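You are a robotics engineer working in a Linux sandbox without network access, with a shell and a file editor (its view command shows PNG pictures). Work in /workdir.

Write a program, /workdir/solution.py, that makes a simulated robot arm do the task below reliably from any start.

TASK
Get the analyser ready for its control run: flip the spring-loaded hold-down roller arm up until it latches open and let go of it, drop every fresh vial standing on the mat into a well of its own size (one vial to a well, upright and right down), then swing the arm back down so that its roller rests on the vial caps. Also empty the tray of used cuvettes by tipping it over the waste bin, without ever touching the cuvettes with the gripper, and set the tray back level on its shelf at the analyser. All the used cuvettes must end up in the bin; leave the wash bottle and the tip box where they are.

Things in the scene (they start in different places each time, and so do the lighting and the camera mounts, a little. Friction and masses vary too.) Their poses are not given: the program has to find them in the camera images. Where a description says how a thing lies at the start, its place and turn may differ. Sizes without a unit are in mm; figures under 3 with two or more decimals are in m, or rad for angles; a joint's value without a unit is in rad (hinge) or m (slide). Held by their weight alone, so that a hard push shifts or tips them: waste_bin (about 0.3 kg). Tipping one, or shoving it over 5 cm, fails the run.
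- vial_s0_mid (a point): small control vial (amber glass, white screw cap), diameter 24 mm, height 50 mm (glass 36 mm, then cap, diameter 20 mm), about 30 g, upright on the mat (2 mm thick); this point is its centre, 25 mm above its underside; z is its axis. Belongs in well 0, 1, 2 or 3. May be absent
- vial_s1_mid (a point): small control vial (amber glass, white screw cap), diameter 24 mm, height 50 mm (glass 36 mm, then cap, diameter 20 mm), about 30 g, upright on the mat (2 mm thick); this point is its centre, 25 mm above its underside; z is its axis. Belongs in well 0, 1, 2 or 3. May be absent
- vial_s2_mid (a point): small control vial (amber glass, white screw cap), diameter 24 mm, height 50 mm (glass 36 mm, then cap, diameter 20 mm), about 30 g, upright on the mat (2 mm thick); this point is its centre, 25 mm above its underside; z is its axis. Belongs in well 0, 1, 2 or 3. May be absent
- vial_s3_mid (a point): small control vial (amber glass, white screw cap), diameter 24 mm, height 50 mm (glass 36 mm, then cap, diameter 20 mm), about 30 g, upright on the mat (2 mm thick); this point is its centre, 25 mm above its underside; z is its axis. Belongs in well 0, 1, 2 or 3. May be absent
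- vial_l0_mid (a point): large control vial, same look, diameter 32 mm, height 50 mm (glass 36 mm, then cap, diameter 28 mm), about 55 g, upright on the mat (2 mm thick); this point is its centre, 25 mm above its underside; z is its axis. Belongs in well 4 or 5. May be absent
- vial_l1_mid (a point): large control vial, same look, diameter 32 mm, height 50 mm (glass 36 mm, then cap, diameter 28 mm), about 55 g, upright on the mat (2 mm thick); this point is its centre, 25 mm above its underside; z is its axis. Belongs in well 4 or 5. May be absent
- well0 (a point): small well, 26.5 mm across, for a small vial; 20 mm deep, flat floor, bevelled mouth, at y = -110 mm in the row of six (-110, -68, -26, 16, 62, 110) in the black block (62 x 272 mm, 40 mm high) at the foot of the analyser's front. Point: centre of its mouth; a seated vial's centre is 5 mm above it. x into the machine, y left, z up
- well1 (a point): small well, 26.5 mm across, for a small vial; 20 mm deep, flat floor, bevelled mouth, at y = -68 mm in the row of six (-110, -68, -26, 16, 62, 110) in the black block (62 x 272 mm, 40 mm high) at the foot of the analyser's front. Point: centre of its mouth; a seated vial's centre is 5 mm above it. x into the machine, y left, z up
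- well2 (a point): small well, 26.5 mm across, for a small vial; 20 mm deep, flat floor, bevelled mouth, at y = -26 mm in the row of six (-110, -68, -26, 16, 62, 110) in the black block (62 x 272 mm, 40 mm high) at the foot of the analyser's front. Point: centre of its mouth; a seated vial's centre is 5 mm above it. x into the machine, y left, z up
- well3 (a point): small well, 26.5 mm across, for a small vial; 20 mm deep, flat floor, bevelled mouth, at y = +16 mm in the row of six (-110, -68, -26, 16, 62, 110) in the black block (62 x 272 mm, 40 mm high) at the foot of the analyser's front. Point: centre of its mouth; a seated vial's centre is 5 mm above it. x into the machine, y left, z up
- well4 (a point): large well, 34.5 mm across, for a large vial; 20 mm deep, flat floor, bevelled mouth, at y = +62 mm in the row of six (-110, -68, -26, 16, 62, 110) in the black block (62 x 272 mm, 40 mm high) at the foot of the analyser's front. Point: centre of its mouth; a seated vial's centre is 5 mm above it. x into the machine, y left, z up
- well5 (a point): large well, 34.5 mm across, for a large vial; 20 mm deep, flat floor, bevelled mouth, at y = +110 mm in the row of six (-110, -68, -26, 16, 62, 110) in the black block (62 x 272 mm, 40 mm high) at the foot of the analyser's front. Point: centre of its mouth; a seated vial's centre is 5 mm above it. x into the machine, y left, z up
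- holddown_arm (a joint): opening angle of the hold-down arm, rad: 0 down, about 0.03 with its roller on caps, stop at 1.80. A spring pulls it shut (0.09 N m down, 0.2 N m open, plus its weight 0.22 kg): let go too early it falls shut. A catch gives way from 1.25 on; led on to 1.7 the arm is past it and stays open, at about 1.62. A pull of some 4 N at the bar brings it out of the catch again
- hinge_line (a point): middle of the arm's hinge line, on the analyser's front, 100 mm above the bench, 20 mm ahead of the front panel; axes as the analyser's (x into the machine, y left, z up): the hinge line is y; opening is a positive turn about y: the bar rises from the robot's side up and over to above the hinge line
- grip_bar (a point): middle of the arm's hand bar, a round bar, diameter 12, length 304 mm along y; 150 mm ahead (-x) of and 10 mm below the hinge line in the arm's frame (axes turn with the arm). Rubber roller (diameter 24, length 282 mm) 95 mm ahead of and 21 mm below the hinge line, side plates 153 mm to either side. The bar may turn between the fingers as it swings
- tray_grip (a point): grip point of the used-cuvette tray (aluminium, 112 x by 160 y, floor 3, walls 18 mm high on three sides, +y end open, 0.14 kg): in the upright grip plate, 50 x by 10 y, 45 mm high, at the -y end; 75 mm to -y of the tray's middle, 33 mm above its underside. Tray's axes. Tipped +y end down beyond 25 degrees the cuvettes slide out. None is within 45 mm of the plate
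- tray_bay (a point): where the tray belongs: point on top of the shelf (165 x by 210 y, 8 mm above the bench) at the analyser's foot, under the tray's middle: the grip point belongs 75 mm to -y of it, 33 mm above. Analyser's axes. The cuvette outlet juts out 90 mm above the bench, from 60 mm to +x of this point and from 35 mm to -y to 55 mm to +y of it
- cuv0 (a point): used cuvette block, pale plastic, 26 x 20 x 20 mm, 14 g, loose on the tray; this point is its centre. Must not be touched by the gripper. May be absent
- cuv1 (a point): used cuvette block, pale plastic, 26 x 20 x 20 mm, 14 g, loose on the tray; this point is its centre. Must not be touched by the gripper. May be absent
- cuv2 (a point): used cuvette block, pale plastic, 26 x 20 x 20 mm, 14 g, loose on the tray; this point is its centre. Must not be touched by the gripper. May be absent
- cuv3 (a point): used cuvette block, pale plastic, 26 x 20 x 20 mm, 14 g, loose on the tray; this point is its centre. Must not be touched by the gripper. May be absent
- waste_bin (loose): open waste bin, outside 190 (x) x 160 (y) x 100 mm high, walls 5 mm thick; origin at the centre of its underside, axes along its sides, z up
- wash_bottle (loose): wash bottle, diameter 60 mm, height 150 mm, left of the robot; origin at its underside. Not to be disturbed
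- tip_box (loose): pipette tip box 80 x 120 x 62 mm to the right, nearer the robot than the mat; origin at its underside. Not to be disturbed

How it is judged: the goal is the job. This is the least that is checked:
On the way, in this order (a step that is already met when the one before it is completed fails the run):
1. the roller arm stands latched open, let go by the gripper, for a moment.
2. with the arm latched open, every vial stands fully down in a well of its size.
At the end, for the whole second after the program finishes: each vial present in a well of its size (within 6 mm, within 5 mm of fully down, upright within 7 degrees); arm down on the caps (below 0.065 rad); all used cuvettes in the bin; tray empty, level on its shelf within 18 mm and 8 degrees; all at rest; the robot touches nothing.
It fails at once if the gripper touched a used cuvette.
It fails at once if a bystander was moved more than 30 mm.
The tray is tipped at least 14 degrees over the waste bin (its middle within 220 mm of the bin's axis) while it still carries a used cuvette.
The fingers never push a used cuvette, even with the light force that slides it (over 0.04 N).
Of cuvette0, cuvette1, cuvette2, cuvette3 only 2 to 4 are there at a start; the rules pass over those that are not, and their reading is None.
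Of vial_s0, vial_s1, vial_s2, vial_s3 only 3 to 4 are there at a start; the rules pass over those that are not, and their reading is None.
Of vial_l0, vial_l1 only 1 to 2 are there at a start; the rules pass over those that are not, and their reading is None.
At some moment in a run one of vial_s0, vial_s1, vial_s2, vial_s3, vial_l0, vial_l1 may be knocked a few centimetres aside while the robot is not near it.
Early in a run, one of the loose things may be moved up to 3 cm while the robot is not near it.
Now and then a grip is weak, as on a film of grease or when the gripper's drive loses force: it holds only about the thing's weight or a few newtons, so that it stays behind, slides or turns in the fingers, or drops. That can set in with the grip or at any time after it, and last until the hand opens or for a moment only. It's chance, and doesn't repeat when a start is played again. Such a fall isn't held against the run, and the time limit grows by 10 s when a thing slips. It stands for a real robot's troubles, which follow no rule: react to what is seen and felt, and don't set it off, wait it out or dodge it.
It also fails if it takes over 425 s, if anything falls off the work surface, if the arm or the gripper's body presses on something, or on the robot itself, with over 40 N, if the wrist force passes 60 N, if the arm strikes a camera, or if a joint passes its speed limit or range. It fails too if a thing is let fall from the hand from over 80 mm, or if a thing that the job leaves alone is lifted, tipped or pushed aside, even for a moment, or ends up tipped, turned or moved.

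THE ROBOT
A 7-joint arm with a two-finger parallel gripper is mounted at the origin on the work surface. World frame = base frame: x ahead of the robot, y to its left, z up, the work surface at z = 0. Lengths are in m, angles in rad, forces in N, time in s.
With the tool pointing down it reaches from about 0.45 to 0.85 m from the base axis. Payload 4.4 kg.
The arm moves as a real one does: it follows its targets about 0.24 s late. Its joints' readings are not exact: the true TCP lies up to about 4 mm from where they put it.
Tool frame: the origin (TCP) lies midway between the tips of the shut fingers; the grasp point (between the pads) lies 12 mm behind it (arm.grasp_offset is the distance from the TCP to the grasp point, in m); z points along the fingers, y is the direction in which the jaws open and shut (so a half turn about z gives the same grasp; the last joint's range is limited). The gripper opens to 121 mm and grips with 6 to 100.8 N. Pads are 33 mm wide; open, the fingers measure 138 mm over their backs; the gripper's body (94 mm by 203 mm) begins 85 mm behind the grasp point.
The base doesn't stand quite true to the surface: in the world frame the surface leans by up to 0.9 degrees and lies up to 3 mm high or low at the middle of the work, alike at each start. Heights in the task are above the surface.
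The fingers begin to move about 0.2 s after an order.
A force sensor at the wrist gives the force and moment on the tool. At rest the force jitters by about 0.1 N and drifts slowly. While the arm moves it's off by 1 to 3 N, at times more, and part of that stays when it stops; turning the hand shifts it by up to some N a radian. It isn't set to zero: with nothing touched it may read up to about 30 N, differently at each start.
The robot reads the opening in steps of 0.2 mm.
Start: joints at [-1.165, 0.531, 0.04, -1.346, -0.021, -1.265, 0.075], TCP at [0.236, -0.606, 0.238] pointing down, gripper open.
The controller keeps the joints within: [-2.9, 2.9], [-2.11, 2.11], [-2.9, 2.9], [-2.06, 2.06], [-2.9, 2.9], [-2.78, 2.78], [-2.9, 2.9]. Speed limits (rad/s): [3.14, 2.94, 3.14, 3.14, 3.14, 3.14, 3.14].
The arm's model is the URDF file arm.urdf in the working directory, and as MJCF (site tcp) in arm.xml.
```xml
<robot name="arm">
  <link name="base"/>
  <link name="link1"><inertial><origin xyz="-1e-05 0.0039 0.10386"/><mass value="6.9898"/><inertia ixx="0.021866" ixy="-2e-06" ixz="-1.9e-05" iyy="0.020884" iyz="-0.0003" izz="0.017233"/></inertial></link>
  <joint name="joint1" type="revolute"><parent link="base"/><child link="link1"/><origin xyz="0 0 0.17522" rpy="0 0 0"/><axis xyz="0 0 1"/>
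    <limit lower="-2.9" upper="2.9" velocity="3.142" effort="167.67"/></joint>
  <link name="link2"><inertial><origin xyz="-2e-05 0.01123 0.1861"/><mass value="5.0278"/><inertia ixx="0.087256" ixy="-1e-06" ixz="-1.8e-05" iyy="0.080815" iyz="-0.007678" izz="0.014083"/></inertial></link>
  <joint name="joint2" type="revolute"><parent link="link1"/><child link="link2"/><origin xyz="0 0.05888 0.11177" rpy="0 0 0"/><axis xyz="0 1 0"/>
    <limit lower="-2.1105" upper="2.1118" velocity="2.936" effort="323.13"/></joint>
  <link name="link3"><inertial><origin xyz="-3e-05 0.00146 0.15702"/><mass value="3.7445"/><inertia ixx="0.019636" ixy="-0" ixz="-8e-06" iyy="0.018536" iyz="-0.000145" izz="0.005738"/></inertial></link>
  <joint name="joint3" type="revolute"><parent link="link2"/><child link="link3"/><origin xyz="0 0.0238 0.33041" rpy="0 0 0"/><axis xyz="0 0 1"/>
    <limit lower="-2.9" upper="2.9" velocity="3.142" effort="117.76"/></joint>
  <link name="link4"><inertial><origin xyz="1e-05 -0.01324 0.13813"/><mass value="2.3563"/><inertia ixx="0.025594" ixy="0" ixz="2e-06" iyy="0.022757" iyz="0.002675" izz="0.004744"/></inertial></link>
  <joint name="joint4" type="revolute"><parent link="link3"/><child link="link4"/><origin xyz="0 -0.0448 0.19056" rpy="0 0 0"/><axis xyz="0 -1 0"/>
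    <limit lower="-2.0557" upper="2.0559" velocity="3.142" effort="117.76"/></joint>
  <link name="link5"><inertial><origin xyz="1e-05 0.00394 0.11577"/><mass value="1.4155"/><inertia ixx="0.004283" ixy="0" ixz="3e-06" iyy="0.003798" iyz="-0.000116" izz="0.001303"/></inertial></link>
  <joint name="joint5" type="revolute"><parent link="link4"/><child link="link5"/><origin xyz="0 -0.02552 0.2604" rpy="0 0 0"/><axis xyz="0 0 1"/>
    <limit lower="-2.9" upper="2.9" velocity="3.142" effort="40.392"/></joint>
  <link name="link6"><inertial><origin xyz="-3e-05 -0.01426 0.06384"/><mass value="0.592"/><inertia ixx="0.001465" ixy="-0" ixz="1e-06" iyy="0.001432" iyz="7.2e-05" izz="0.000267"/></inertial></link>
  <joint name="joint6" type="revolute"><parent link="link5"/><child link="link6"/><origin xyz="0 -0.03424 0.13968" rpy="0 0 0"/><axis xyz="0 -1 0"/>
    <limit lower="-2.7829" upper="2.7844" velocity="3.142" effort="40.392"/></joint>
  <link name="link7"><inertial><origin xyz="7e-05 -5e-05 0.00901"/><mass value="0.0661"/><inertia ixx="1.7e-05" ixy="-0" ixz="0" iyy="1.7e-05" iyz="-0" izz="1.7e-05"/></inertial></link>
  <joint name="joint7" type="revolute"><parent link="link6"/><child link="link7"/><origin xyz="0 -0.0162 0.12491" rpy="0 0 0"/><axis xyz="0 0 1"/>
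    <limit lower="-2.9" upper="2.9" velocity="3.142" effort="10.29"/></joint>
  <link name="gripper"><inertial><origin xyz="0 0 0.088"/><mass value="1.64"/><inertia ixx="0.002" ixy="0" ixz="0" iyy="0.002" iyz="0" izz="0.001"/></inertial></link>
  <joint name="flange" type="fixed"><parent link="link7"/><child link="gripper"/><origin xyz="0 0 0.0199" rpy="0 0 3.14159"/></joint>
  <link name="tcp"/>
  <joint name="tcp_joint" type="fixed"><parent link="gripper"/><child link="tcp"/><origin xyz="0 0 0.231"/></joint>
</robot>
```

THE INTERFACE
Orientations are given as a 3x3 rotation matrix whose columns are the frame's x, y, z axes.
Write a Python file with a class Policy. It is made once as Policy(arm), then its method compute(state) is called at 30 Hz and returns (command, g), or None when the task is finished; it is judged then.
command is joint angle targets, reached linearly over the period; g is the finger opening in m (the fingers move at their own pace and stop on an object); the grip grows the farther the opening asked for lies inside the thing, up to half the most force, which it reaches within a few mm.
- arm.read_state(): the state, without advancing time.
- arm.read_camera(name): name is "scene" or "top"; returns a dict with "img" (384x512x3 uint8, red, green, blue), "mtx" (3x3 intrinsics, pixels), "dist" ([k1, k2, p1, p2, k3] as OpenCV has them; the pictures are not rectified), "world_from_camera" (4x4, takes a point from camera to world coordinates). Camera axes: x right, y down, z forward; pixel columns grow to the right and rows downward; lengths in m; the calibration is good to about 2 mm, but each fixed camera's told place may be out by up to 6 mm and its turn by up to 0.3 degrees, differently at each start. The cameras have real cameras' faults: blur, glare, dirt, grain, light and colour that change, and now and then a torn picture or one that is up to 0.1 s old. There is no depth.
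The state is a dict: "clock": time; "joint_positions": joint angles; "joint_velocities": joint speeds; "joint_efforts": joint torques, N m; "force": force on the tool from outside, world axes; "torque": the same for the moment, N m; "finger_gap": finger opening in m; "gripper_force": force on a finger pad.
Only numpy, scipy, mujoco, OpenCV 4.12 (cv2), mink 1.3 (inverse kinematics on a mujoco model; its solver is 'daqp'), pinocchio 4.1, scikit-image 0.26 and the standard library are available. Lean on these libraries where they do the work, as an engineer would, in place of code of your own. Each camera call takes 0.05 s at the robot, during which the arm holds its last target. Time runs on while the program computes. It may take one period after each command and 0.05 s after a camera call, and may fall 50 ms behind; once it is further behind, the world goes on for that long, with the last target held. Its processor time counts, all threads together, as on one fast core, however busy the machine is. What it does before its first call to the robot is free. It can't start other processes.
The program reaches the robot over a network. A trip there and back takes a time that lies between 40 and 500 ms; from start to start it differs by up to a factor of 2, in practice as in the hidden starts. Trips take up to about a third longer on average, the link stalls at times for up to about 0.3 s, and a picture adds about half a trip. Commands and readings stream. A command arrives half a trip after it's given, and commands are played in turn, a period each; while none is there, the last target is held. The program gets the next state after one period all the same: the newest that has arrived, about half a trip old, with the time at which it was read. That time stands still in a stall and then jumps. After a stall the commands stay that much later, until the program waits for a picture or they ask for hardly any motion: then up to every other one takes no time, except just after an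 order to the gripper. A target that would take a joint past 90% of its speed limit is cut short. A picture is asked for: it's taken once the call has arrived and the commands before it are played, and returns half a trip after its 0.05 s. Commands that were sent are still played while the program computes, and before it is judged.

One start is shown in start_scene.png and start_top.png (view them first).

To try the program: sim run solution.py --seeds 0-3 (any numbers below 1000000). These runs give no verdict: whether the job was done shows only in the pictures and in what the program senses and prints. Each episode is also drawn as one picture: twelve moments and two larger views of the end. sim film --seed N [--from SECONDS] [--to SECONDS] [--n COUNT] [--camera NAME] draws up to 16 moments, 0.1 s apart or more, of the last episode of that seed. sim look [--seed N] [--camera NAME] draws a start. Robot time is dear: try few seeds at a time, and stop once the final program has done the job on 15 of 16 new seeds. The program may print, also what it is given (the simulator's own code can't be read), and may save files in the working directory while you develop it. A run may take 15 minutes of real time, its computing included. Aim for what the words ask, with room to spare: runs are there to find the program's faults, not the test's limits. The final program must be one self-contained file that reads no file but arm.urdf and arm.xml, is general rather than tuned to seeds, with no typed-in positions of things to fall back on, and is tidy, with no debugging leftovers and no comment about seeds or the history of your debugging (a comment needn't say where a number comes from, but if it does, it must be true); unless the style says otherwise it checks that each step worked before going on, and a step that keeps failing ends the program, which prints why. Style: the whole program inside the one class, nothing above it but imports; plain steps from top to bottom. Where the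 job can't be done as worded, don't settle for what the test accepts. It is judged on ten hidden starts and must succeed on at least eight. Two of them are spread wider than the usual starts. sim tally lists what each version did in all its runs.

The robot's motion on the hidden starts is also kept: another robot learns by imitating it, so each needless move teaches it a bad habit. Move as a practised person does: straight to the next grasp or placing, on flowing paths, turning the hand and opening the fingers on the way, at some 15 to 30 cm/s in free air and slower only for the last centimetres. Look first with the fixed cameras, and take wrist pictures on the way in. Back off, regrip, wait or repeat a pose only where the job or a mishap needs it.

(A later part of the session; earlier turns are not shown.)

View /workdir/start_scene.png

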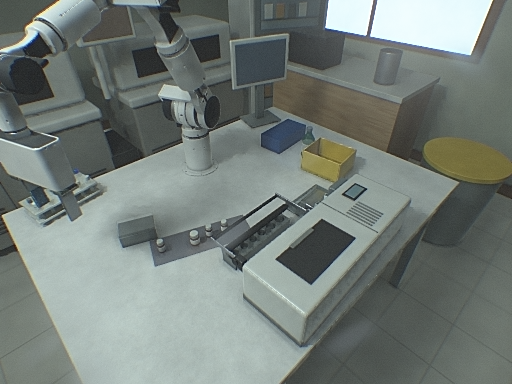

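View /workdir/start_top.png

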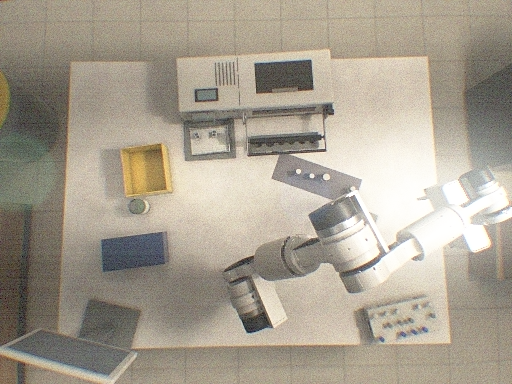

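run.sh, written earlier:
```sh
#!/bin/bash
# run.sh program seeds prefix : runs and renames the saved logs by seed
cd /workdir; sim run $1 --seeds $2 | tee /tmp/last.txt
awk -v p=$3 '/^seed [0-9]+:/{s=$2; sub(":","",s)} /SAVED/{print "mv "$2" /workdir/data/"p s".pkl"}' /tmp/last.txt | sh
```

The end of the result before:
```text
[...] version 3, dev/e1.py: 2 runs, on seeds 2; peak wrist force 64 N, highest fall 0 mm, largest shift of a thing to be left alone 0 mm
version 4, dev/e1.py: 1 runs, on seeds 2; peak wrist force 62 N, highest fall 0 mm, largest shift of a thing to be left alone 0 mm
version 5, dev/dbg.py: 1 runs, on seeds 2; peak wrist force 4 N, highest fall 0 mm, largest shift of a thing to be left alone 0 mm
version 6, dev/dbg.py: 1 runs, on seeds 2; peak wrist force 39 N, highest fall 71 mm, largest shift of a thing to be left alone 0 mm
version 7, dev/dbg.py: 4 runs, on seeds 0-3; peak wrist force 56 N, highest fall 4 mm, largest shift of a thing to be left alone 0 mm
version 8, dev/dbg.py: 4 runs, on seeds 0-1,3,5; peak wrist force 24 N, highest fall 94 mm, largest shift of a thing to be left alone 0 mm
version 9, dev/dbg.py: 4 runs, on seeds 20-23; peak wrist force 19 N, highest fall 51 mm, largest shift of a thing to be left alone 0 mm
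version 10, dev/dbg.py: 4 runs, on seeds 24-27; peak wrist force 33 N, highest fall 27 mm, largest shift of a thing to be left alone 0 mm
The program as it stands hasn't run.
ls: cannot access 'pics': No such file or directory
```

```bash
cd /workdir && sed -n '670,694p;900,980p' solution.py; cat dev/run.sh
```

View /workdir/pics/film_37_27.png

```text
        return ~(in_front & (np.linalg.norm(flat_ahead + share * flat_along, axis=2) < radius)).any(1)

    # ------------------------------------------------------------------ edge models
    # A model has one row per point: place, direction of its edge, kind. Seen from above, kind 1 is
    # brighter to the right of the direction, kind -1 is darker there, and kind 2 is a dark line.

    @staticmethod
    def line(start, end, count, kind):
        start, span = np.array(start), np.subtract(end, start)
        places = start + np.outer(np.linspace(0.1, 0.9, count), span)
        return np.c_[places, np.tile(span / np.linalg.norm(span), (count, 1)), np.full(count, kind)]

    def rectangle(self, x0, x1, y0, y1, z, count, kind):
        """Its sides in the order -y, +x, +y, -x; kind 1 is dark inside."""
        corners = [(x0, y0, z), (x1, y0, z), (x1, y1, z), (x0, y1, z)]
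        return np.vstack([self.line(corners[i - 4], corners[i - 3], count, kind) for i in range(4)])

    def edge_normals(self, view, places, directions):
        pixels = self.project(view, places)
        along = self.project(view, places + 0.001 * directions) - pixels
        return pixels, along[:, ::-1] * [-1, 1] / np.linalg.norm(along, axis=1, keepdims=True)

    def search_outline(self, view, model, xs, ys, yaws):
        """The (x, y, yaw) on a grid at which the model's edges match best, and a score up to 1."""
        smooth = cv2.GaussianBlur(np.log(view["grey"] + 12), (0, 0), 1.2)
        for shift, turn in ((0.004, 0.035), (0.0005, 0.004)):
            pose, score = self.search_outline(view, outline, pose[0] + shift * steps, pose[1] + shift * steps, pose[2] + turn * steps)
        self.dbg = score
        return pose if score > 0.3 else None

    def cuvette_contrast(self, view, tray):
        """How dark the darkest small spot on the tray is. The cells in a cuvette's top are such spots."""
        xs, ys = np.arange(-0.044, 0.045, 0.002), np.arange(-0.05, 0.071, 0.002)
        grid = np.dstack(np.broadcast_arrays(xs[:, None], ys, 0.031)) @ self.turned(tray[2]).T + [*tray[:2], 0]
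        plan = cv2.GaussianBlur(np.log(self.sample(view["grey"], self.project(view, grid)) + 12), (0, 0), 0.8)
        return cv2.morphologyEx(plan, cv2.MORPH_BLACKHAT, np.ones((7, 7)))[2:-2, 2:-2].max()

    def find_bin(self, view):
        """The yellow bin's middle, or None. Its footprint is what is yellow at both foot and rim level."""
        red, green, blue = np.moveaxis(cv2.GaussianBlur(view["img"], (0, 0), 1), 2, 0)
        xs, ys = np.arange(-0.55, 0.2, 0.004), np.arange(0.2, 0.95, 0.004)
        yellow = (np.minimum(red, green) - blue) / (red + green + 20)
        plan = np.minimum(*(self.plan_view(view, yellow, xs, ys, height) for height in (0.0, 0.1)))
        level = (np.median(plan) + np.percentile(plan, 97)) / 2
        mask = cv2.morphologyEx(np.uint8(plan > level), cv2.MORPH_OPEN, np.ones((3, 3)))
        for outline in cv2.findContours(mask, cv2.RETR_EXTERNAL, cv2.CHAIN_APPROX_SIMPLE)[0]:
            corners = cv2.boxPoints(cv2.minAreaRect(outline))[:, ::-1] * 0.004 + [xs[0], ys[0]]
            short, long = sorted(np.diff(corners[:3], axis=0), key=np.linalg.norm)
            if abs(np.linalg.norm(long) - 0.187) < 0.022 and abs(np.linalg.norm(short) - 0.157) < 0.022:
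                self.dbg = np.linalg.norm(long), np.linalg.norm(short)
                return corners.mean(0)
        return None
#!/bin/bash
# run.sh program seeds prefix : runs and renames the saved logs by seed
cd /workdir; sim run $1 --seeds $2 | tee /tmp/last.txt
awk -v p=$3 '/^seed [0-9]+:/{s=$2; sub(":","",s)} /SAVED/{print "mv "$2" /workdir/data/"p s".pkl"}' /tmp/last.txt | sh
```

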